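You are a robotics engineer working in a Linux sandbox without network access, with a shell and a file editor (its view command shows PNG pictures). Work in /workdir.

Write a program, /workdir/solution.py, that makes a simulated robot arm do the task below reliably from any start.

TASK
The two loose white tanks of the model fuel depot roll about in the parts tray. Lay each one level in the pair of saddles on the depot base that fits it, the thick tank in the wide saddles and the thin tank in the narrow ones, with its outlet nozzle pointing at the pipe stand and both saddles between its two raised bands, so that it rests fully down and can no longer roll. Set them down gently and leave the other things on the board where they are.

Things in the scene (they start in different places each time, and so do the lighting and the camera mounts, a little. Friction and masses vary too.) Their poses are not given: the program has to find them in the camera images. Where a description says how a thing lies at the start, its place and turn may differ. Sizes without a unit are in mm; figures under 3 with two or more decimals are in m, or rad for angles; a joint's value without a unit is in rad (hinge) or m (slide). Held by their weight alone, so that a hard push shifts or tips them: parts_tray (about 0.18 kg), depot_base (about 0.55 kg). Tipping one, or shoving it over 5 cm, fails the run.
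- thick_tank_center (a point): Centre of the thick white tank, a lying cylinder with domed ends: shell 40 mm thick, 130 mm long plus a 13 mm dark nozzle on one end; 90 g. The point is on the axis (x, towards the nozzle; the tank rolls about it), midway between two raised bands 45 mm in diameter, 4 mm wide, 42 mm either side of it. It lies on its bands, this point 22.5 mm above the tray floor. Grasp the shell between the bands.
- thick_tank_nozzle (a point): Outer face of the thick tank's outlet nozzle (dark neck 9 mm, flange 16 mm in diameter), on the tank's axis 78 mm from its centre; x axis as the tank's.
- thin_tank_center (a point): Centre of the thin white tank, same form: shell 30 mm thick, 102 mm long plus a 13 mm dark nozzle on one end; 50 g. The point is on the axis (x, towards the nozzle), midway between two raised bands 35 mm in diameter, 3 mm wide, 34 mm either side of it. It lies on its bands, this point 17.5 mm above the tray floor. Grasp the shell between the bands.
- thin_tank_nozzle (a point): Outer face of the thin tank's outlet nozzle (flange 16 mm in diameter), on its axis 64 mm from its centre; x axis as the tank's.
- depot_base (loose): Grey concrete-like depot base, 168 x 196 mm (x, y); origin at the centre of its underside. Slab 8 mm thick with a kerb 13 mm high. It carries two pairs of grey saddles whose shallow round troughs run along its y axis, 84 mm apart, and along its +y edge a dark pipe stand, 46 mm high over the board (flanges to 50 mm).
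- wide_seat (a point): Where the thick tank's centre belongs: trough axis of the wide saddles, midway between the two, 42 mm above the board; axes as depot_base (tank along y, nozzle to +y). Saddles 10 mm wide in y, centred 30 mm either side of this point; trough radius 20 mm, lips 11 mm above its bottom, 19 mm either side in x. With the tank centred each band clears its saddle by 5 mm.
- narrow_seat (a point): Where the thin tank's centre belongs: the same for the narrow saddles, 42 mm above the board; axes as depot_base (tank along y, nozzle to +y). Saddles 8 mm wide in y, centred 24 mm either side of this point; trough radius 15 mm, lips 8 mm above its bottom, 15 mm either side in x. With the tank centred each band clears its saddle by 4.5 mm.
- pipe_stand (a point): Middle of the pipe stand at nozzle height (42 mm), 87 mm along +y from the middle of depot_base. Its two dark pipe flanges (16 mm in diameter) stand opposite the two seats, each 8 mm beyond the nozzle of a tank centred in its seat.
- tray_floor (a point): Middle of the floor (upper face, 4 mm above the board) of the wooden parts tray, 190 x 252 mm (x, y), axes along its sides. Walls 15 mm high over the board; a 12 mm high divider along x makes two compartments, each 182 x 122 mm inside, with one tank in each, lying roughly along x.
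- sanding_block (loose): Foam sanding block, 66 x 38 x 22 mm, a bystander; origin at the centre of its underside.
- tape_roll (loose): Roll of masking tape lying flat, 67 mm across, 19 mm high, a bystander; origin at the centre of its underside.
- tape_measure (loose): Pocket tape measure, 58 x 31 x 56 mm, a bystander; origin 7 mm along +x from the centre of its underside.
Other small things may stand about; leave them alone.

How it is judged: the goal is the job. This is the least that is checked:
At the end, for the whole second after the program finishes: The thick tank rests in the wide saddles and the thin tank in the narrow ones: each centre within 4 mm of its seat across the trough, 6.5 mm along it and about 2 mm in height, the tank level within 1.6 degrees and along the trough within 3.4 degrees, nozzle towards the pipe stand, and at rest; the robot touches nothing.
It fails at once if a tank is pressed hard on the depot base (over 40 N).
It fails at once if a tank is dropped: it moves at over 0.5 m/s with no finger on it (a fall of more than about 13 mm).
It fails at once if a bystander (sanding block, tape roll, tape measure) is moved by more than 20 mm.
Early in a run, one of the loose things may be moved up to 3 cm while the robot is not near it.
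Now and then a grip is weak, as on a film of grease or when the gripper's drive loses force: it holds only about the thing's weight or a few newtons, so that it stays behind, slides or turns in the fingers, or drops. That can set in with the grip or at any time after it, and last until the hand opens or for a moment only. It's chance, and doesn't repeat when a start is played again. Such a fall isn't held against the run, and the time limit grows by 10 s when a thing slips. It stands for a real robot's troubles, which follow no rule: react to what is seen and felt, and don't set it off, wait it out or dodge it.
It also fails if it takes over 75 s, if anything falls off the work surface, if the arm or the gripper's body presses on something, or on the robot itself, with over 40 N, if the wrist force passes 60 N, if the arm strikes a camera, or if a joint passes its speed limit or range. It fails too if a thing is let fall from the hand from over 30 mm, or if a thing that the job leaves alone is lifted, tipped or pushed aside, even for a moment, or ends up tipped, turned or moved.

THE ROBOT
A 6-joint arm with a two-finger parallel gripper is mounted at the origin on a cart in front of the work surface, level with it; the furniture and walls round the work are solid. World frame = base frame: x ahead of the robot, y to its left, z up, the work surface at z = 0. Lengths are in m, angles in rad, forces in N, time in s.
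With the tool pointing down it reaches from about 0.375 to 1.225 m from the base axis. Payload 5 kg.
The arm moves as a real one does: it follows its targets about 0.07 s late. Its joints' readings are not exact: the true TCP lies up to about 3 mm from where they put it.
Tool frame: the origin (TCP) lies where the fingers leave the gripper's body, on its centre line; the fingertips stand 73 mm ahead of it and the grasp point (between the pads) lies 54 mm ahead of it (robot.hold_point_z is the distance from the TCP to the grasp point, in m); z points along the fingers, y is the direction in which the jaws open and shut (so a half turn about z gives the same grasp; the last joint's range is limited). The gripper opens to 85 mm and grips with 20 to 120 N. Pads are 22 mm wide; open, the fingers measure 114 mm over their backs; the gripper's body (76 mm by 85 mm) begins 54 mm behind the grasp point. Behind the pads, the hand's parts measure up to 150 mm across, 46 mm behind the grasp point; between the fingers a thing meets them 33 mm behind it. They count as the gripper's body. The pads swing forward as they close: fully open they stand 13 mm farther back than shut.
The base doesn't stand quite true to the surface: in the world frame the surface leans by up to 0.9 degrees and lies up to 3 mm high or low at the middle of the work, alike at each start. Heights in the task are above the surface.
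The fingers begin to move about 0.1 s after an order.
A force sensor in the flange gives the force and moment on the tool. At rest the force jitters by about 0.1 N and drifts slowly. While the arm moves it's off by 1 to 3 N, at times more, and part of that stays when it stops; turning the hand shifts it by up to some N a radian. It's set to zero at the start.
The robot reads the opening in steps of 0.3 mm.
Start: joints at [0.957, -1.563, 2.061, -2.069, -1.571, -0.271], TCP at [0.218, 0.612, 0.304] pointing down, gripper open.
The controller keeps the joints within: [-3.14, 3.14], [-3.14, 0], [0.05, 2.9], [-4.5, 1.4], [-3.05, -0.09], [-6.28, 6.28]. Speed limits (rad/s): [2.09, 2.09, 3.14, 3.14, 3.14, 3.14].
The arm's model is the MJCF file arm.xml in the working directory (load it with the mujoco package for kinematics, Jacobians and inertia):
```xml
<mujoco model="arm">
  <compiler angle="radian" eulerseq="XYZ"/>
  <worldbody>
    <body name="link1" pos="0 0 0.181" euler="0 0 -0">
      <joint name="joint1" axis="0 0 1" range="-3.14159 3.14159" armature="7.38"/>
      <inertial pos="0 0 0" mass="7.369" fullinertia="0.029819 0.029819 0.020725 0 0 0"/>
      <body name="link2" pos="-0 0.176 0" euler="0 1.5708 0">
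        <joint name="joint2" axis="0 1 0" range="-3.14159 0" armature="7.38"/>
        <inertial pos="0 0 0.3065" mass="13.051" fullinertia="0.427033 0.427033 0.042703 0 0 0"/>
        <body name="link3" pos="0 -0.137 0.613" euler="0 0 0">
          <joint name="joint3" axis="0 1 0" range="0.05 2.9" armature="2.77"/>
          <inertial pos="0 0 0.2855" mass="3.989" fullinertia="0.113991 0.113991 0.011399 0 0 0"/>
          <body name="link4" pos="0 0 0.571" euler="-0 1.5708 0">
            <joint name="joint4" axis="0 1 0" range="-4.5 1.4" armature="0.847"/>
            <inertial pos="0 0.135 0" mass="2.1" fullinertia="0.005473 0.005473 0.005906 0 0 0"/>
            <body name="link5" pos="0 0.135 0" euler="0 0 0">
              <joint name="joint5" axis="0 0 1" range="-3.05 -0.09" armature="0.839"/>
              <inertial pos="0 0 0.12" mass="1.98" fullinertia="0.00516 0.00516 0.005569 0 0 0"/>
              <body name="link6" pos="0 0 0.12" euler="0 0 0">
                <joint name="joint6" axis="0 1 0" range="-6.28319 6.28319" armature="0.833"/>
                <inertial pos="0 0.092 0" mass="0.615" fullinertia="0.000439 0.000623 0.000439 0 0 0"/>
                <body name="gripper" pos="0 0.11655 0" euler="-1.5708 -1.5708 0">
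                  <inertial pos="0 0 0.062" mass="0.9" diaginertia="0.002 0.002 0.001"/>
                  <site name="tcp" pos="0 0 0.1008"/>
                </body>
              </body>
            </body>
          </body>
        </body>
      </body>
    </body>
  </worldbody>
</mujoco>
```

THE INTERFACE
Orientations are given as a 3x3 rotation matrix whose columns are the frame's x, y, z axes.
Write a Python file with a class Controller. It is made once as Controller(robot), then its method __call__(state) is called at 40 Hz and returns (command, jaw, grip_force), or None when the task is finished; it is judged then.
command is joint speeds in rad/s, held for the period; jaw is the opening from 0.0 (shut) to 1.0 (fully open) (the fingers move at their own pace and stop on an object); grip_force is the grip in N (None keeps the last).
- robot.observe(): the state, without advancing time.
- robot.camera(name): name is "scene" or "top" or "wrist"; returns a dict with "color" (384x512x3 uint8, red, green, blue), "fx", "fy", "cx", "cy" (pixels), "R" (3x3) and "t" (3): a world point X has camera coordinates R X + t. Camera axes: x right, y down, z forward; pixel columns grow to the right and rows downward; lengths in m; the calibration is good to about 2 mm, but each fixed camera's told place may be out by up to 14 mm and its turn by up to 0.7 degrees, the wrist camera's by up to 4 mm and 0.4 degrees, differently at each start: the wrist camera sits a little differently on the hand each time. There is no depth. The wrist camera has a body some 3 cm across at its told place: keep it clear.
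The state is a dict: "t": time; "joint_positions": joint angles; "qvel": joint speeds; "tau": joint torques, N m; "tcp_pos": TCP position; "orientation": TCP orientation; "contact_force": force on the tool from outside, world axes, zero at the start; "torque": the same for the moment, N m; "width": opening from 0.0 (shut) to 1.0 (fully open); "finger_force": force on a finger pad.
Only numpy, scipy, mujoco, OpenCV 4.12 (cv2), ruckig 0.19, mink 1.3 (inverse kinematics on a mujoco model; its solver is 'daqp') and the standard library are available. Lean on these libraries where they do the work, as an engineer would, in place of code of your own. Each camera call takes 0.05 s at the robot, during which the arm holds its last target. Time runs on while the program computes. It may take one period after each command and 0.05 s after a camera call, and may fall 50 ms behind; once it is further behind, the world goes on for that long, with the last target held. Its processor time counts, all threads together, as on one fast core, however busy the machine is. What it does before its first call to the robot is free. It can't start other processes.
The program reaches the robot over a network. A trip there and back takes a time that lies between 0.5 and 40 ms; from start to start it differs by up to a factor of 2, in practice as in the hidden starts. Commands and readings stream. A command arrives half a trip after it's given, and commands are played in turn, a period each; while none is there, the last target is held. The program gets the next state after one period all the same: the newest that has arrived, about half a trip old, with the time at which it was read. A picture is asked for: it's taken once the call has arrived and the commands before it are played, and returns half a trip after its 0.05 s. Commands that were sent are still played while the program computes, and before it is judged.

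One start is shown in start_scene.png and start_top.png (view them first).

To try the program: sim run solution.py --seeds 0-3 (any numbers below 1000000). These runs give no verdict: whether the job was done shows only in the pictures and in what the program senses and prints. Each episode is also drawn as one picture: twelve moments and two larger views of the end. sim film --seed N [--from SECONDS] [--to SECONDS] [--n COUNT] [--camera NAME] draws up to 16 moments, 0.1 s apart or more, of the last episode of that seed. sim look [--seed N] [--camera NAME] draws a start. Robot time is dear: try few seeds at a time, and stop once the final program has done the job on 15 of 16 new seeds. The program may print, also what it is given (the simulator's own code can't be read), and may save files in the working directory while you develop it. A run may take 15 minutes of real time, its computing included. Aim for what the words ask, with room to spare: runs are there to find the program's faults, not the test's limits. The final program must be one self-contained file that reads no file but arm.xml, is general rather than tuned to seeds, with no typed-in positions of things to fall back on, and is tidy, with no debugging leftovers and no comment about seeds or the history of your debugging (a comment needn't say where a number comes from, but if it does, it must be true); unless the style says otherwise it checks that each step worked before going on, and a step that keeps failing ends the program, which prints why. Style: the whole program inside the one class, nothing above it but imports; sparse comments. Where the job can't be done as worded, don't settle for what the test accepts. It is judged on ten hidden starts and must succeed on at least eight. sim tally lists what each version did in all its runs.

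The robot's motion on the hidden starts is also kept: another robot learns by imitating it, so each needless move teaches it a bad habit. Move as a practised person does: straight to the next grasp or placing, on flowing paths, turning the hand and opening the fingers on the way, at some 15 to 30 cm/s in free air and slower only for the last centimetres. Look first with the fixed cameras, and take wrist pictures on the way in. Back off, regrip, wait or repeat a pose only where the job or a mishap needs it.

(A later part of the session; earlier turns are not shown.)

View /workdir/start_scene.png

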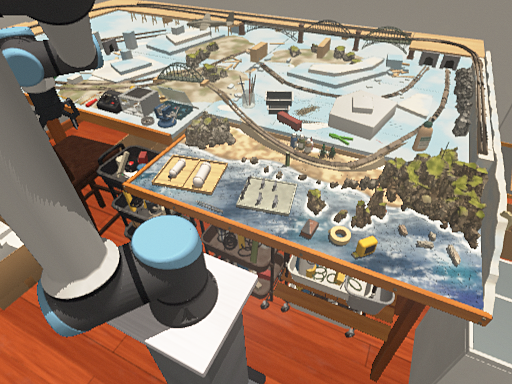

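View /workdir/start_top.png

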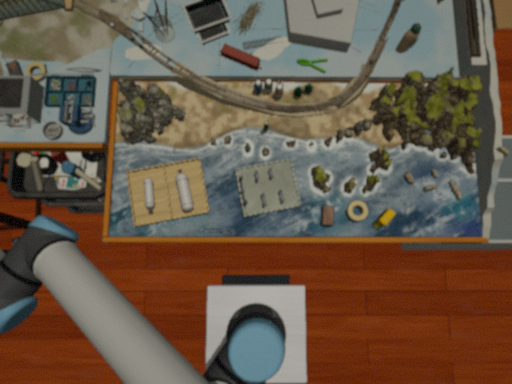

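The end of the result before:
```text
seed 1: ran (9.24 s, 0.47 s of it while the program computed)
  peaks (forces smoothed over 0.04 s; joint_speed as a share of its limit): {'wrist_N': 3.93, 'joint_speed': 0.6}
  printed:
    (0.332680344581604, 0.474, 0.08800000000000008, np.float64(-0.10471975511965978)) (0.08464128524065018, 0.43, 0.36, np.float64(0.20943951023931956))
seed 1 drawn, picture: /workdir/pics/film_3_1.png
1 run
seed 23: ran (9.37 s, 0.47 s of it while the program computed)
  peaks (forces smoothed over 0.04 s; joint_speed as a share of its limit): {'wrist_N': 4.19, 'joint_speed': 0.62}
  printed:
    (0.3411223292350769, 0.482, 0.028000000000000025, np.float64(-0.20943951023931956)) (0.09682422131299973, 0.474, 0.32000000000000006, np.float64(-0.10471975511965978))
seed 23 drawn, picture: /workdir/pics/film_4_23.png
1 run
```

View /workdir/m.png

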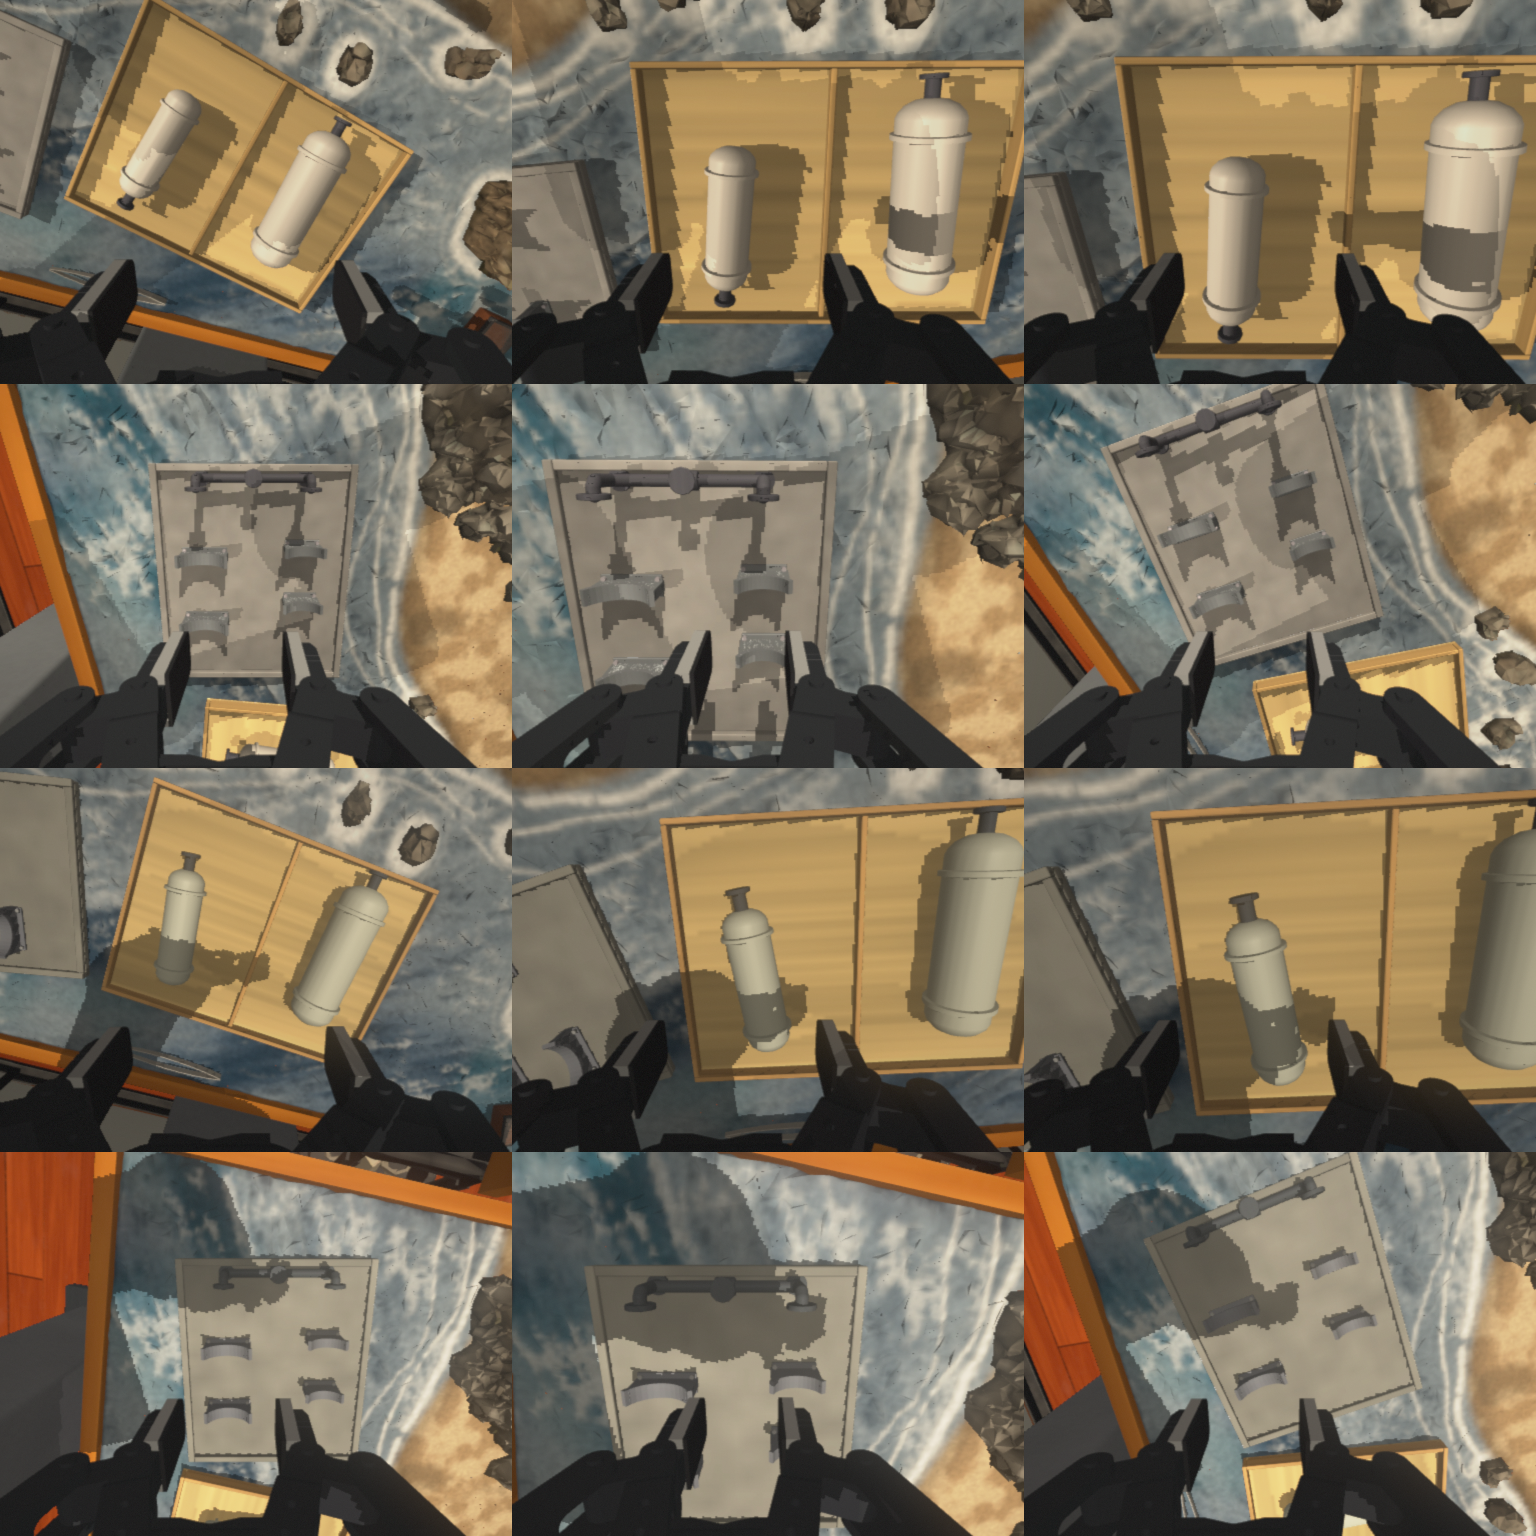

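```bash
cd /workdir; python -c "
import cv2,numpy as np,pickle,glob
r=[]
for f in sorted(glob.glob('d/p1*')):
    d=pickle.load(open(f,'rb')); p=[x[0]['color'][...,::-1] for x in d['pics']]
    a=p[9][50:350,20:370]; 
    L=np.log(p[7][50:350,100:450].astype(np.float32)+3); ch=np.clip(128+600*(L-L.mean(2,keepdims=True)),0,255).astype(np.uint8)
    r+=[cv2.resize(np.hstack([a,ch]),None,fx=2.7,fy=2.7,interpolation=cv2.INTER_CUBIC)]
    for c,st,k in d['pics']:
        O=st['orientation']; print(k,round(st['t'],3),np.round(O.T@(-c['R'].T@c['t']-st['tcp_pos']),4),np.round(st['tcp_pos'],4))
    for st,q in d['log'][40:100:3]: print(round(st['t'],3),np.round(q-st['joint_positions'],4),np.round(st['qvel'],2),np.round(st['contact_force'],1))
cv2.imwrite('m.png',np.vstack(r))
"
```

View /workdir/m.png

```text
mov 2.95 [ 0.0779 -0.0028 -0.0705] [0.451  0.0968 0.2422]
still 3.983 [ 0.0779  0.0085 -0.0694] [0.482 0.028 0.234]
mov 4.458 [ 0.0779  0.011  -0.0778] [0.4921 0.0769 0.1773]
still 4.833 [ 0.0779  0.0085 -0.0694] [0.4949 0.0887 0.1639]
mov 5.308 [ 0.0781  0.0084 -0.0736] [0.4947 0.0886 0.1356]
still 5.692 [ 0.0779  0.0085 -0.0694] [0.4949 0.0886 0.129 ]
mov 6.667 [ 0.0674  0.0189 -0.0648] [0.4773 0.2859 0.2103]
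still 7.217 [ 0.078   0.0085 -0.0694] [0.474 0.32  0.224]
mov 7.692 [ 0.0781  0.0038 -0.0789] [0.5075 0.3163 0.1592]
still 8.075 [ 0.0779  0.0085 -0.0693] [0.5158 0.3156 0.1439]
1.525 [-0.0389 -0.0237  0.0255 -0.0018 -0.     -0.0057] [-0.43 -0.27  0.29 -0.02  0.   -0.06] [ 0.9 -0.1  0.7]
1.6 [-0.0438 -0.0251  0.0264 -0.0014 -0.     -0.0078] [-0.49 -0.29  0.31 -0.02  0.   -0.08] [-0.4 -0.7  1.5]
1.675 [-0.0487 -0.026   0.0269 -0.0009  0.     -0.0102] [-0.54 -0.3   0.32 -0.01  0.   -0.11] [-0.4  0.2  0.8]
1.75 [-0.0535 -0.0264  0.0267 -0.0004  0.     -0.0129] [-0.6  -0.31  0.32 -0.01 -0.   -0.14] [ 0. -1. -0.]
1.825 [-0.0582 -0.0261  0.0261 -0.0001 -0.     -0.0157] [-0.66 -0.31  0.31 -0.   -0.   -0.17] [-0.6 -0.5 -0.7]
1.9 [-0.0625 -0.0253  0.0251  0.0002  0.     -0.0186] [-0.71 -0.31  0.3   0.    0.   -0.2 ] [-0.5  0.  -0.4]
1.975 [-0.0662 -0.0238  0.0235  0.0003  0.     -0.0213] [-0.76 -0.29  0.29  0.    0.   -0.23] [-0.1 -2.1 -0.3]
2.05 [-0.0693 -0.0215  0.0215 -0.      0.     -0.0234] [-0.8  -0.27  0.27  0.    0.   -0.26] [ 0.4 -1.4 -1.1]
2.125 [-0.0714 -0.0186  0.0193 -0.0005  0.     -0.0253] [-0.83 -0.24  0.24 -0.   -0.   -0.29] [-1.6 -1.7 -0.3]
2.2 [-0.0724 -0.0151  0.0166 -0.0015  0.     -0.0264] [-0.85 -0.2   0.21 -0.01  0.   -0.31] [-0.  -2.1  0.6]
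2.275 [-0.0722 -0.0111  0.0139 -0.0026  0.     -0.0267] [-0.86 -0.16  0.18 -0.02  0.   -0.32] [ 0.8 -0.5  0.3]
2.35 [-0.0709 -0.007   0.0111 -0.0041  0.     -0.0263] [-0.85 -0.11  0.15 -0.04  0.   -0.31] [-0.5 -1.6  0.2]
2.425 [-0.0683 -0.0028  0.0084 -0.0055  0.     -0.025 ] [-0.82 -0.06  0.11 -0.06 -0.   -0.3 ] [-1.7 -0.8 -0.3]
2.5 [-0.0647  0.0011  0.0058 -0.0068  0.     -0.0231] [-0.79 -0.01  0.09 -0.07  0.   -0.28] [-0.5 -1.9 -0. ]
2.575 [-0.0604  0.0046  0.0033 -0.0079  0.0001 -0.0208] [-0.74  0.03  0.05 -0.09 -0.   -0.26] [ 0.7 -1.7 -0.1]
2.65 [-0.0554  0.0075  0.0012 -0.0087  0.     -0.0181] [-0.69  0.07  0.03 -0.1   0.   -0.23] [-0.1 -2.1 -0.9]
2.725 [-0.0501  0.0097 -0.0006 -0.0091  0.     -0.0154] [-0.63  0.1   0.   -0.1  -0.   -0.2 ] [ 0.2 -3.3  0.5]
2.8 [-0.0446  0.0111 -0.0019 -0.0092  0.     -0.0128] [-0.56  0.12 -0.02 -0.11 -0.   -0.16] [ 1.2 -3.   0.5]
2.875 [-0.0391  0.0118 -0.0029 -0.0089 -0.     -0.0102] [-0.49  0.13 -0.03 -0.11  0.   -0.14] [ 0.2 -3.4  0.9]
3.0 [-0.0269  0.0095 -0.0029 -0.0068  0.0001 -0.0065] [-0.23  0.07 -0.02 -0.05  0.01 -0.06] [-2.  -0.6  0.1]
mov 2.725 [ 0.0776 -0.0032 -0.0707] [0.4417 0.1544 0.2429]
still 3.7 [ 0.0779  0.0085 -0.0694] [0.474 0.088 0.234]
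mov 4.183 [ 0.0781  0.0116 -0.0771] [0.4789 0.1383 0.1764]
still 4.558 [ 0.0779  0.0084 -0.0693] [0.4805 0.1497 0.164 ]
mov 5.033 [ 0.078   0.0084 -0.0736] [0.4803 0.1496 0.1357]
still 5.408 [ 0.0779  0.0085 -0.0693] [0.4805 0.1496 0.129 ]
mov 6.483 [ 0.0685  0.0173 -0.0653] [0.4379 0.3278 0.2097]
still 7.083 [ 0.0779  0.0085 -0.0694] [0.43  0.36  0.224]
mov 7.567 [ 0.0781  0.0035 -0.0799] [0.4634 0.367  0.1582]
still 7.942 [ 0.0779  0.0085 -0.0693] [0.4711 0.3687 0.1439]
1.525 [-0.044  -0.0238  0.0265 -0.0025 -0.     -0.004 ] [-0.49 -0.27  0.31 -0.03  0.   -0.04] [-0.2  0.8  0.4]
1.6 [-0.0489 -0.0247  0.027  -0.0023 -0.0001 -0.0061] [-0.55 -0.29  0.32 -0.03  0.   -0.06] [-1.6  2.2 -1.3]
1.675 [-0.0537 -0.0248  0.0269 -0.0019 -0.     -0.0085] [-0.61 -0.3   0.32 -0.02 -0.   -0.09] [-2.2  1.2  0.4]
1.75 [-0.0583 -0.0244  0.0261 -0.0017 -0.     -0.0109] [-0.66 -0.29  0.31 -0.02  0.   -0.12] [-1.6  0.7 -0.8]
1.825 [-0.0622 -0.0233  0.0249 -0.0016 -0.     -0.0134] [-0.71 -0.28  0.3  -0.02 -0.   -0.14] [-0.5  1.2  1.8]
1.9 [-0.0655 -0.0215  0.0232 -0.0016 -0.     -0.0156] [-0.76 -0.27  0.28 -0.02  0.   -0.17] [-0.4  0.4  1.2]
1.975 [-0.0679 -0.019   0.0211 -0.002   0.     -0.0175] [-0.79 -0.24  0.26 -0.02 -0.   -0.2 ] [-1.4  0.4  0.4]
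2.05 [-0.0692 -0.0159  0.0186 -0.0026 -0.     -0.0188] [-0.81 -0.21  0.23 -0.03 -0.   -0.21] [-1.3 -0.1  0.1]
2.125 [-0.0693 -0.0124  0.016  -0.0035  0.     -0.0195] [-0.82 -0.17  0.21 -0.04  0.   -0.23] [-2.5  1.4  0.2]
2.2 [-0.0682 -0.0086  0.0131 -0.0044  0.     -0.0195] [-0.81 -0.13  0.17 -0.05  0.   -0.23] [-0.4  0.5 -1.6]
2.275 [-0.0659 -0.0048  0.0104 -0.0055  0.     -0.0188] [-0.79 -0.08  0.14 -0.06 -0.   -0.23] [-0.3  0.   1.3]
2.35 [-0.0625 -0.0011  0.0079 -0.0065  0.     -0.0175] [-0.76 -0.04  0.11 -0.07  0.   -0.21] [-1.6 -0.   0.6]
2.425 [-0.0582  0.0021  0.0053 -0.0073  0.     -0.0158] [-0.71  0.01  0.08 -0.08 -0.   -0.2 ] [-2.4 -1.4 -0. ]
2.5 [-0.0532  0.0047  0.0032 -0.0078  0.     -0.0137] [-0.66  0.04  0.05 -0.09  0.   -0.17] [-1.6  0.1 -0.1]
2.575 [-0.0478  0.0067  0.0014 -0.0081  0.0001 -0.0115] [-0.6   0.07  0.03 -0.09  0.   -0.15] [-2.4  1.  -0.6]
2.65 [-0.0422  0.008  -0.     -0.0079  0.0001 -0.0094] [-0.53  0.09  0.01 -0.09  0.   -0.12] [-2.  -0.4  1. ]
2.775 [-0.0291  0.007  -0.0009 -0.0062  0.0001 -0.0059] [-0.25  0.05  0.   -0.05  0.01 -0.05] [-5.   2.6  1.3]
2.85 [-0.0305  0.0085 -0.0017 -0.0068 -0.     -0.0056] [-0.38  0.1  -0.02 -0.08 -0.   -0.07] [-2.4 -0.4  0.2]
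2.925 [-0.0256  0.008  -0.0019 -0.006   0.     -0.0043] [-0.33  0.1  -0.02 -0.08 -0.   -0.06] [-3.4 -0.8  0.3]
3.0 [-0.0204  0.0069 -0.0019 -0.005   0.0001 -0.0031] [-0.27  0.09 -0.02 -0.06  0.   -0.04] [-3.8 -1.1 -0.3]
```

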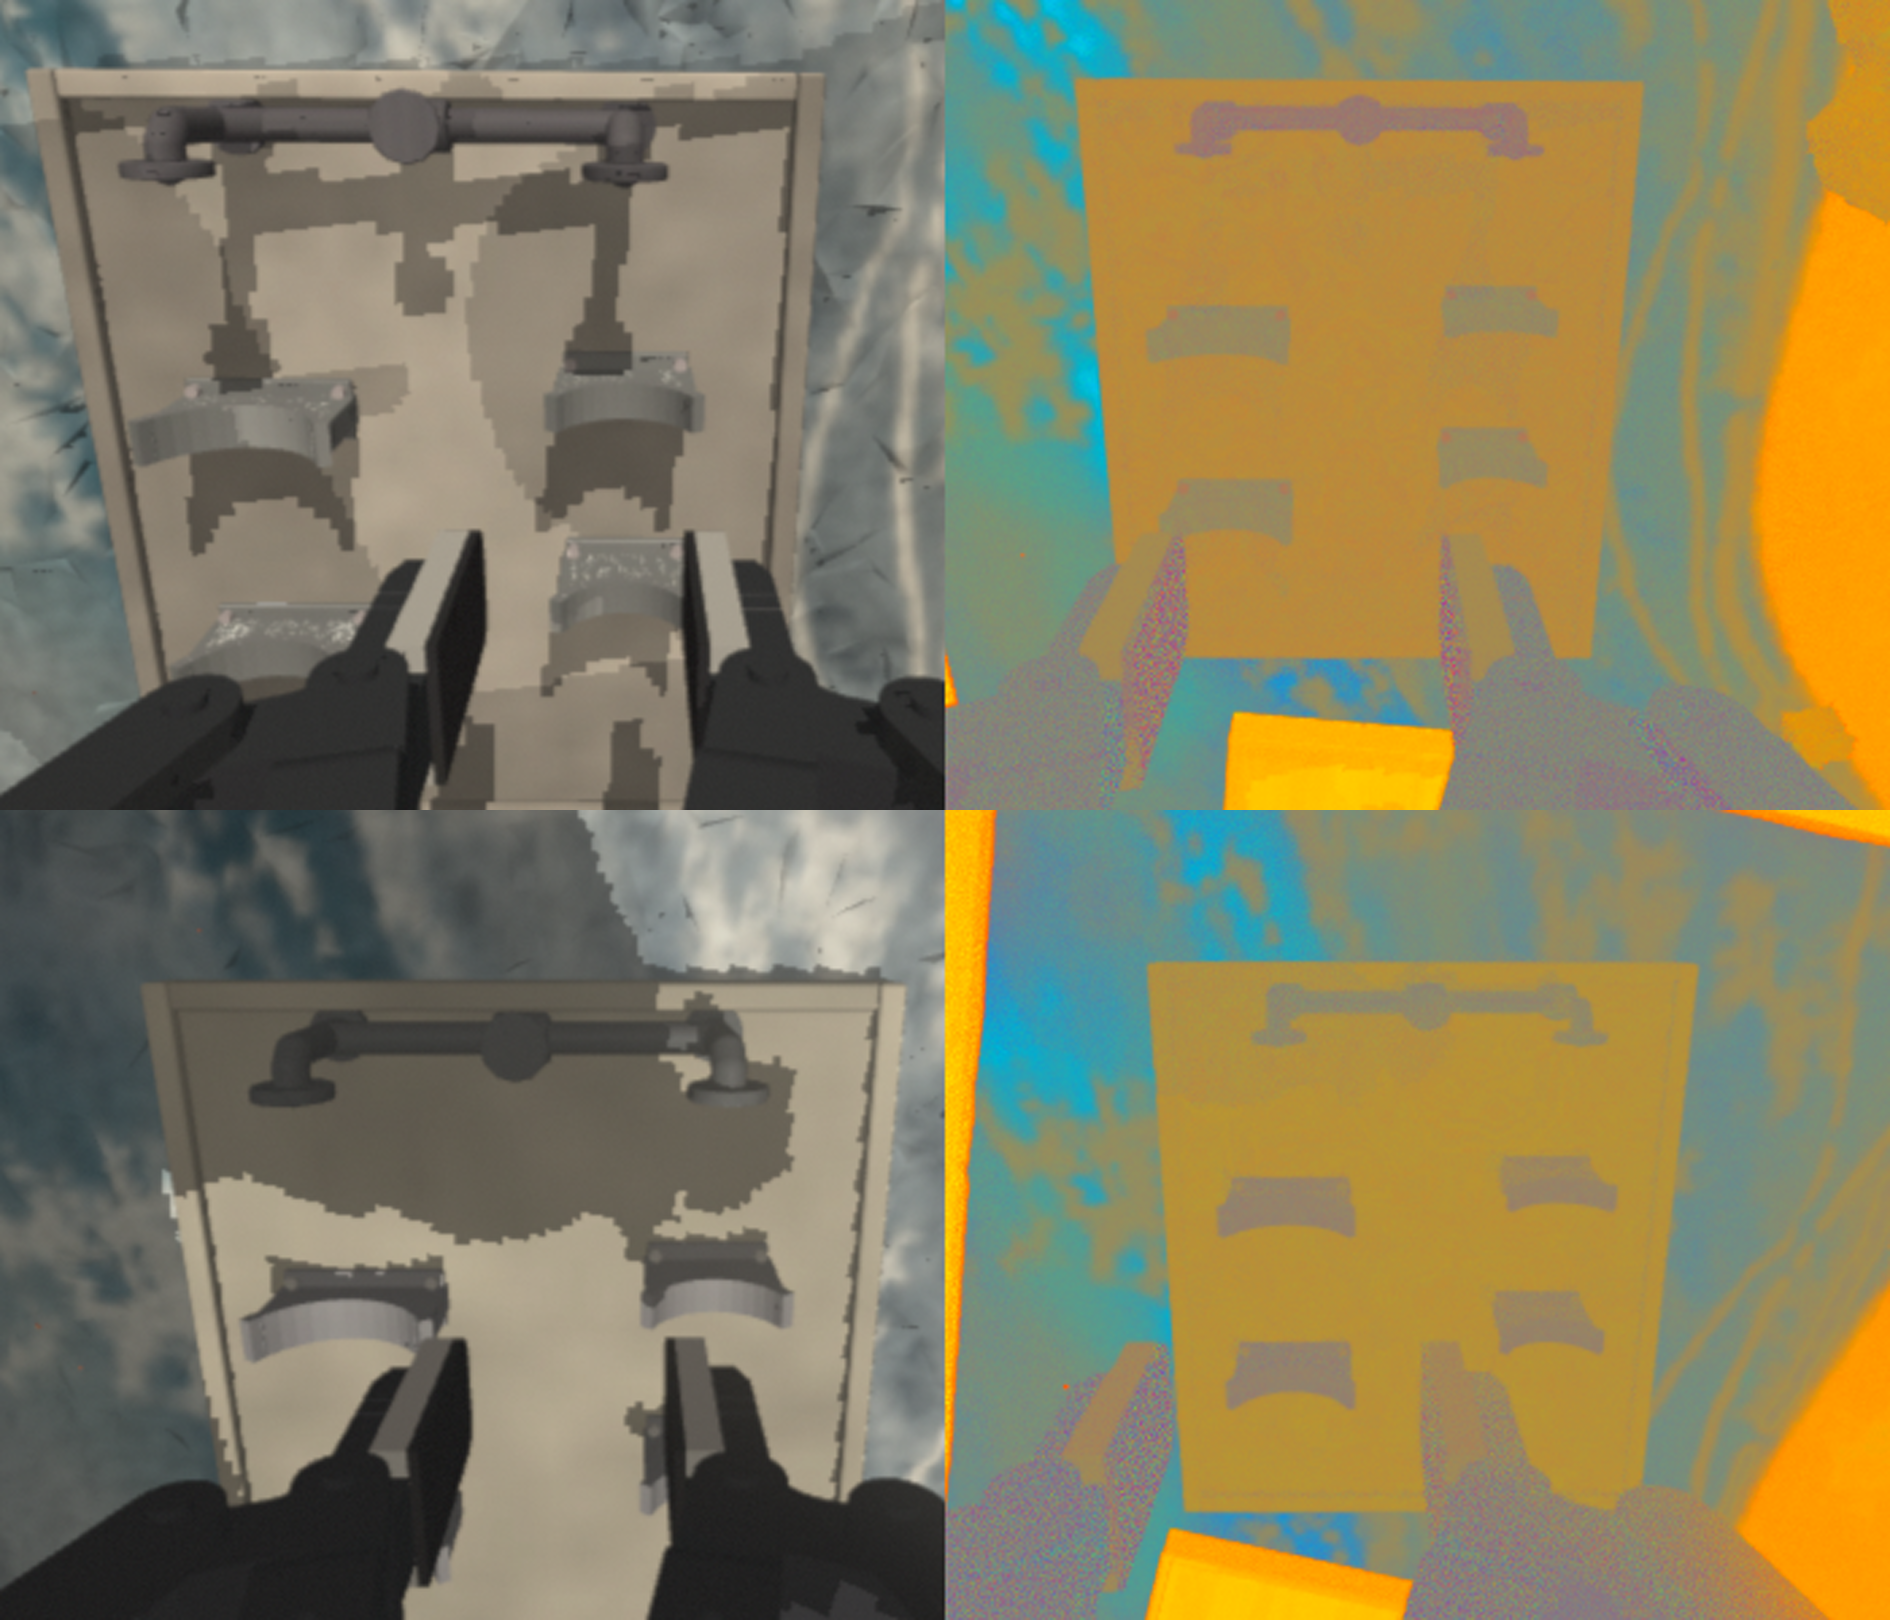

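```bash
cd /workdir; cat > vis.py <<'E'
import cv2
import mujoco
import numpy as np
import ruckig


class Controller:
    """Lays the two tanks in their saddles.

    A pose is (x, y, z, yaw, pitch, roll). The hand's pose is that of its grasp
    point, with z up and x towards the wrist camera. The job is a generator that
    sets goals and yields once a period, so the arm moves on while it looks.
    """

    TANKS = {
        'thick': dict(radius=0.020, half=0.065, band_at=0.042, band_width=0.004,
                      seat_x=-0.042, saddle_at=0.030, saddle_width=0.010, lip=0.011),
        'thin': dict(radius=0.015, half=0.051, band_at=0.034, band_width=0.003,
                     seat_x=0.042, saddle_at=0.024, saddle_width=0.008, lip=0.008),
    }
    BAND = 0.0025
    SEAT_Z = 0.042
    TRAY_FLOOR = 0.004
    #CONST

    # ---- geometry

    @staticmethod
    def rotation(pose):
        (cy, cp, cr), (sy, sp, sr) = np.cos(pose[3:]), np.sin(pose[3:])
        return np.array([[cy * cp, cy * sp * sr - sy * cr, cy * sp * cr + sy * sr],
                         [sy * cp, sy * sp * sr + cy * cr, sy * sp * cr - cy * sr],
                         [-sp, cp * sr, cp * cr]])

    @staticmethod
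    def pose_of(position, R):
        return np.r_[position, np.arctan2(R[1, 0], R[0, 0]), -np.arcsin(R[2, 0]),
                     np.arctan2(R[2, 1], R[2, 2])]

    @staticmethod
    def wrap(angle):
        return (angle + np.pi) % (2 * np.pi) - np.pi

    def to_world(self, pose, points):
        return np.asarray(points) @ self.rotation(pose).T + pose[:3]

    def to_local(self, pose, points):
        return (np.asarray(points) - pose[:3]) @ self.rotation(pose)

    def compose(self, frame, pose):
        return self.pose_of(self.to_world(frame, pose[:3]), self.rotation(frame) @ self.rotation(pose))

    def relative(self, frame, pose):
        return self.pose_of(self.to_local(frame, pose[:3]), self.rotation(frame).T @ self.rotation(pose))

    @staticmethod
    def lattice(*axes):
        return np.stack(np.meshgrid(*axes, indexing='ij'), -1).reshape(-1, len(axes))

    @staticmethod
    def project(view, points):
        p = points @ view['R'].T + view['t']
        return p[..., :2] / np.maximum(p[..., 2:], 0.01) * [view['fx'], view['fy']] + [view['cx'], view['cy']]

    # ---- shapes: lists of convex point clouds

    def lathe(self, profile):
        """Solid of revolution about x, from (x, radius) pairs."""
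        a = np.linspace(0, 2 * np.pi, 32, endpoint=False)
        return np.concatenate([np.c_[np.full_like(a, x), r * np.cos(a), r * np.sin(a)] for x, r in profile])

    def tank_shape(self, tank):
        r, half, w = tank['radius'], tank['half'], tank['band_width'] / 2
        dome = [(half - 0.7 * r * (1 - np.sin(a)), r * np.cos(a)) for a in np.linspace(0, 1.5, 7)]
        bands = [self.lathe([(x - w, r + self.BAND), (x + w, r + self.BAND)])
                 for x in (-tank['band_at'], tank['band_at'])]
        return [self.lathe(dome + [(-x, y) for x, y in dome]), *bands,
                self.lathe([(half - 0.001, 0.0045), (half + 0.010, 0.0045)]),
                self.lathe([(half + 0.010, 0.008), (half + 0.013, 0.008)])]

    def depot_shape(self):
        parts = [self.lattice([-0.084, 0.084], [-0.098, 0.098], [0, 0.013]),
                 self.lathe([(-0.042, 0.004), (0.042, 0.004)]) + [0, 0.094, 0.042]]
        flange = self.lathe([(0, 0.008), (0.003, 0.008)])[:, [1, 0, 2]]
        return parts

    def hand_shape(self, gap):
        parts = [self.lattice([-0.03, 0.03], [-0.075, 0.075], [0.048, 0.06])]
        for side in (-1, 1):
            parts.append(np.r_[self.lattice([-0.012, 0.012], [gap / 2, gap / 2 + 0.012], [-0.018, 0.03]),
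                               self.lattice([0.018], [gap / 2, 0.07], [0.033, 0.06])] * [1, side, 1])
        return parts

    # ---- outline fitting in wrist pictures

    def prepare(self, view):
        """Adds the edge tensor. It weighs changes of hue over those of brightness, which shadows make."""
        image = cv2.GaussianBlur(view['color'].astype(np.float32), (0, 0), 0.8)
        r, g, b = cv2.split(image)
        grey, red, blue = (r + g + b) / 3, (r - g) * 0.7, (r + g - 2 * b) * 0.4
        box = np.ones((7, 7), np.uint8)
        scale = 1 / ((cv2.dilate(grey, box) + 10) * (cv2.erode(grey, box) + 10))
        slopes = []
        for axis in ((1, 0), (0, 1)):
            d_grey, d_red, d_blue = (cv2.Sobel(c, -1, *axis, scale=0.125) for c in (grey, red, blue))
            slopes.append([(grey * d_red - red * d_grey) * scale, (grey * d_blue - blue * d_grey) * scale,
                           0.1 * d_grey * np.sqrt(scale)])
        view['edges'] = cv2.merge([sum(u * v for u, v in zip(slopes[i], slopes[j]))
                                   for i, j in ((0, 0), (0, 1), (1, 1))])
        return view

    def cover(self, view, things, margin=9):
        """Mask of the pixels that (shape, pose) pairs may hide."""
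        mask = np.zeros(view['color'].shape[:2], np.uint8)
        for shape, pose in things:
            for part in shape:
                hull = cv2.convexHull(self.project(view, self.to_world(pose, part)).astype(np.int32))
                cv2.fillConvexPoly(mask, hull, 1)
                cv2.polylines(mask, [hull], True, 1, 2 * margin)
        return mask

    def outline(self, view, name, pose, spacing):
        """Points along a thing's visible edges, in its own frame, and their normals in the picture."""
        shape = self.shapes[name]
        pixels = [self.project(view, self.to_world(pose, part)).astype(np.float32) for part in shape]
        hulls = [cv2.convexHull(p, returnPoints=False)[:, 0] for p in pixels]
        lines = [part[np.r_[hull, hull[0]]] for part, hull in zip(shape, hulls)]
        if name == 'depot':
            lines += self.trough_rims(self.to_local(pose, -view['R'].T @ view['t']))
        points, normals = [], []
        for k, line in enumerate(lines):
            steps = np.diff(self.project(view, self.to_world(pose, line)), axis=0)
            lengths = np.linalg.norm(steps, axis=1) + 1e-9
            along = np.r_[0, np.cumsum(lengths)]
            s = np.linspace(0, along[-1], int(min(along[-1] / spacing, 150)) + 3)[1:-1]
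            i = np.searchsorted(along, s) - 1
            p = line[i] + ((s - along[i]) / lengths[i])[:, None] * (line[i + 1] - line[i])
            keep = np.ones(len(p), bool)
            if name in self.TANKS:
                uv = self.project(view, self.to_world(pose, p))
                for j in set(range(len(shape))) - {k}:
                    contour = pixels[j][hulls[j]]
                    keep &= [cv2.pointPolygonTest(contour, u, False) < 0 for u in uv]
            points.append(p[keep])
            normals.append((steps[i, ::-1] * [1, -1] / lengths[i, None])[keep])
        return np.concatenate(points), np.concatenate(normals)

    def trough_rims(self, eye):
        """The rim of each saddle's trough on the side away from the eye."""
        rims = []
        for tank in self.TANKS.values():
            r = tank['radius']
            a = np.linspace(-1, 1, 9) * np.arccos(1 - tank['lip'] / r)
            for y in (-tank['saddle_at'], tank['saddle_at']):
                y += np.sign(y - eye[1]) * tank['saddle_width'] / 2
                rims.append(np.c_[tank['seat_x'] + r * np.sin(a), np.full_like(a, y), self.SEAT_Z - r * np.cos(a)])
        return rims

    @staticmethod
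    def sample(image, uv, outside=0):
        uv = uv.astype(np.float32)
        method = cv2.INTER_NEAREST if image.dtype == np.uint8 else cv2.INTER_LINEAR
        return cv2.remap(image, uv, None, method, borderMode=cv2.BORDER_CONSTANT, borderValue=outside)

    def strength(self, edges, uv, normals):
        """Edge strength across the normals at uv[point, trial]."""
        J = self.sample(edges, uv)
        x, y = normals.astype(np.float32).T[:, :, None]
        return np.sqrt(np.maximum(J[..., 0] * x * x + 2 * J[..., 1] * x * y + J[..., 2] * y * y, 0))

    def sweep(self, view, name, pose, hidden, reach, turn):
        """Grid search in x, y and yaw for the place where the outline meets most edges."""
        edges = view['edges'] * (1 - hidden[..., None])
        trace = edges[..., :1] + edges[..., 2:]
        edges = cv2.GaussianBlur(edges / (trace + 0.012 ** 2), (0, 0), 2.0)
        steps = np.arange(-reach, reach + 1e-6, 0.004)
        shifts = self.lattice(steps, steps, [0]).astype(np.float32)
        best, found = -1, pose
        for yaw in np.arange(-turn, turn + 1e-6, 0.05):
            trial = pose + [0, 0, 0, yaw, 0, 0]
            points, normals = self.outline(view, name, trial, 9)
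            uv = self.project(view, self.to_world(trial, points)[:, None] + shifts)
            score = (self.strength(edges, uv, normals) ** 2).mean(0)
            if score.max() > best:
                best, found = score.max(), trial + np.r_[shifts[score.argmax()], 0, 0, 0]
        return found

    def fit(self, view, name, start, sigma, hidden, reaches=(9, 6, 4, 3)):
        """Pulls the outline on to the nearest edges. Returns the pose and the share of outline that found one."""
        pose, sigma = start.copy(), np.asarray(sigma)
        for reach in reaches:
            points, normals = self.outline(view, name, pose, 4)
            uv = self.project(view, self.to_world(pose, points))
            seen = self.sample(hidden, uv[:, None], 1)[:, 0] == 0
            if seen.sum() < max(25, 0.25 * len(seen)):
                return pose, 0.0
            points, normals, uv = points[seen], normals[seen], uv[seen]
            offsets = np.arange(-reach, reach + 0.1, 0.5)
            profile = self.strength(view['edges'], uv[:, None] + offsets[:, None] * normals[:, None], normals)
            peak = (profile * (1 - 0.5 * (offsets / reach) ** 2))[:, 1:-1].argmax(1) + 1
            left, top, right = (profile[np.arange(len(peak)), peak + k] for k in (-1, 0, 1))
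            shift = offsets[peak] + np.clip(0.25 * (right - left) / np.maximum(2 * top - left - right, 1e-6), -1, 1)
            trust = top ** 2 / (top ** 2 + 0.006 ** 2)
            J = np.stack([((self.project(view, self.to_world(pose + 1e-5 * e, points)) - uv) * normals).sum(1)
                          for e in np.eye(6)], 1) / 1e-5
            step = np.zeros(6)
            for width in (reach, reach / 2, reach / 3, reach / 4):
                weight = 0.3 * trust / (1 + ((shift - J @ step) / width) ** 2) ** 2
                step = np.linalg.solve((J.T * weight) @ J + np.diag(sigma ** -2),
                                       (J.T * weight) @ shift + (start - pose) / sigma ** 2)
            pose = pose + step
        return pose, float(np.mean((np.abs(shift - J @ step) < 1.2) & (top > 0.004)))
E
cat > t1.py <<'E'
import pickle,glob,time,cv2,numpy as np
from vis import Controller
np.set_printoptions(precision=4,suppress=True,linewidth=150)
C=Controller(); C.shapes={n:C.tank_shape(t) for n,t in C.TANKS.items()}; C.shapes['depot']=C.depot_shape(); C.shapes['tray']=[C.lattice([-.095,.095],[-.126,.126],[0,.015])]
out=[]
def draw(im,v,name,p,k=3):
    P,N=C.outline(v,name,p,4)
    for u in C.project(v,C.to_world(p,P)): cv2.circle(im,tuple(np.round((u+.5)*k-.5).astype(int)),1,(0,0,255),-1)
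for f in sorted(glob.glob('d/p1*')):
    d=pickle.load(open(f,'rb'))
    c,st,_=d['pics'][1]; O=st['orientation']@np.diag([1,-1,-1.]); hand=C.pose_of(st['tcp_pos']-.0539*O[:,2],O)
    mount=C.relative(C.pose_of(-c['R'].T@c['t'],c['R'].T),hand)
    tr=np.r_[d['tr'][1:3],0,d['tr'][3],0,0]; de=np.r_[d['de'][1:3],0,d['de'][3],0,0]
    for i,(v,st,k) in enumerate(d['pics']):
        if i==0: continue
        t=time.process_time(); C.prepare(v); t1=time.process_time()-t
        hand=C.compose(C.pose_of(-v['R'].T@v['t'],v['R'].T),mount)
        hid=C.cover(v,[(C.hand_shape(st['width']*.085),hand)])
        im=cv2.resize(v['color'][...,::-1]//(1+hid[...,None]),None,fx=3,fy=3,interpolation=cv2.INTER_CUBIC)
        if i<6:
            fl=0 if '088' in f else np.pi
            th=[('tray',tr),('thin',C.compose(tr,np.array([0,.062,.0215,fl,0,0]))),('thick',C.compose(tr,np.array([0,-.062,.0265,0,0,0])))]
        else: th=[('depot',de)]
        for n,p in th:
            t=time.process_time(); p=C.sweep(v,n,p,hid,.04,.3 if n in C.TANKS else .15); t2=time.process_time()
            p,q=C.fit(v,n,p,[.02,.02,.01,.2,.015,.015],hid)
            print(i,k,n,p,round(q,2),np.round([t1,t2-t,time.process_time()-t2],3)); draw(im,v,n,p)
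        cv2.imwrite(f'd/o_{f[5:10]}_{i}.png',im)
E
python t1.py; python -c "
import cv2,numpy as np
r=lambda a:cv2.imread('d/o_'+a+'.png')
cv2.imwrite('m.png',np.vstack([np.hstack([r('0.028_5')[100:1100,450:],r('0.028_9')[100:1100,:1000]]),np.hstack([r('0.088_3')[:1000,450:],r('0.088_7')[100:1100,300:1300]])]))"
```

View /workdir/m.png

```text
1 still tray [ 0.4834  0.0373  0.0021 -0.2056  0.0028 -0.0089] 1.0 [0.011 0.021 0.002]
1 still thin [ 0.4912  0.1053  0.0233  2.8488  0.0001 -0.0002] 0.99 [0.011 0.021 0.005]
1 still thick [ 0.4806 -0.0217  0.0297 -0.1515  0.0006  0.0001] 1.0 [0.011 0.023 0.006]
2 mov tray [ 0.4831  0.0377  0.0029 -0.2047  0.0049 -0.0005] 1.0 [0.006 0.02  0.002]
2 mov thin [ 0.491   0.106   0.0241  2.8479 -0.0009 -0.    ] 1.0 [0.006 0.022 0.005]
2 mov thick [ 0.4804 -0.0208  0.0306 -0.1509  0.0005  0.    ] 1.0 [0.006 0.025 0.006]
3 still tray [ 0.483   0.0379  0.003  -0.2045  0.0043 -0.0003] 1.0 [0.004 0.022 0.002]
3 still thin [ 0.491   0.1062  0.0245  2.8491 -0.001   0.0001] 1.0 [0.004 0.023 0.006]
3 still thick [ 0.4804 -0.0206  0.0303 -0.1502  0.0008  0.    ] 0.99 [0.004 0.027 0.007]
4 mov tray [ 0.4834  0.0393 -0.0001 -0.2047  0.0029 -0.0004] 1.0 [0.004 0.024 0.002]
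4 mov thin [ 0.491   0.1063  0.0244  2.8479 -0.0006 -0.0001] 1.0 [0.004 0.024 0.006]
4 mov thick [ 0.4803 -0.0205  0.0302 -0.1497  0.0013  0.0001] 1.0 [0.004 0.03  0.007]
5 still tray [ 0.4897  0.0704  0.001  -0.2046  0.0028 -0.0001] 0.64 [0.004 0.024 0.002]
5 still thin [ 0.4909  0.1064  0.0243  2.8477 -0.0008 -0.0001] 1.0 [0.004 0.025 0.006]
5 still thick [ 0.4803 -0.0204  0.0304 -0.1493  0.0011 -0.0002] 0.99 [0.004 0.032 0.007]
6 mov depot [ 0.4787  0.2995  0.0016 -0.1071 -0.0008  0.0084] 0.54 [0.004 0.028 0.004]
7 still depot [ 0.4798  0.3006  0.0016 -0.1091  0.0001  0.0027] 0.74 [0.003 0.023 0.004]
8 mov depot [ 0.4791  0.3006  0.0011 -0.1097 -0.001   0.0026] 0.74 [0.004 0.029 0.004]
9 still depot [ 0.4787  0.3006  0.0011 -0.1107  0.0003  0.002 ] 0.74 [0.004 0.032 0.004]
1 still tray [ 0.4831  0.0737 -0.0005 -0.0531  0.005  -0.0013] 1.0 [0.004 0.018 0.002]
1 still thin [0.4748 0.1465 0.0212 0.0866 0.002  0.0001] 1.0 [0.004 0.02  0.005]
1 still thick [ 0.4915  0.0089  0.027  -0.0781  0.0003 -0.0002] 1.0 [0.004 0.023 0.005]
2 mov tray [ 0.484   0.0743 -0.0001 -0.0521  0.005  -0.0002] 1.0 [0.003 0.019 0.002]
2 mov thin [ 0.4756  0.1472  0.0212  0.0895  0.003  -0.    ] 1.0 [0.003 0.022 0.005]
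2 mov thick [ 0.4924  0.0097  0.0271 -0.0771  0.0006 -0.0001] 1.0 [0.003 0.025 0.006]
3 still tray [ 0.4856  0.1056  0.004  -0.0526 -0.0078 -0.0011] 0.72 [0.003 0.022 0.002]
3 still thin [0.476  0.1474 0.0211 0.0894 0.0032 0.0001] 1.0 [0.003 0.022 0.005]
3 still thick [ 0.4927  0.01    0.0273 -0.0758  0.     -0.0007] 0.99 [0.003 0.027 0.007]
4 mov tray [ 0.486   0.1107  0.0002 -0.0522  0.0006 -0.0002] 0.63 [0.003 0.023 0.002]
4 mov thin [0.4759 0.1475 0.0211 0.0892 0.0032 0.0001] 0.99 [0.003 0.024 0.006]
4 mov thick [ 0.5108  0.0571  0.0313 -0.0607 -0.0034  0.0002] 0.59 [0.003 0.029 0.007]
5 still tray [ 0.4864  0.1135 -0.0017 -0.052   0.0006 -0.    ] 0.67 [0.003 0.024 0.002]
5 still thin [0.4758 0.1475 0.0212 0.0894 0.0028 0.0001] 0.98 [0.003 0.024 0.006]
5 still thick [ 0.4976  0.0583  0.0303 -0.0083 -0.0005  0.0003] 0.29 [0.003 0.031 0.007]
6 mov depot [ 0.4629  0.3331 -0.001   0.2091 -0.0009  0.003 ] 0.5 [0.004 0.027 0.004]
7 still depot [ 0.4515  0.3921 -0.0051  0.0402  0.0046 -0.0124] 0.35 [0.003 0.023 0.004]
8 mov depot [ 0.4577  0.3914 -0.0061  0.0311  0.0003 -0.0152] 0.27 [0.003 0.029 0.004]
9 still depot [ 0.4632  0.3324  0.0007  0.2042  0.0007 -0.0466] 0.59 [0.004 0.033 0.004]
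```

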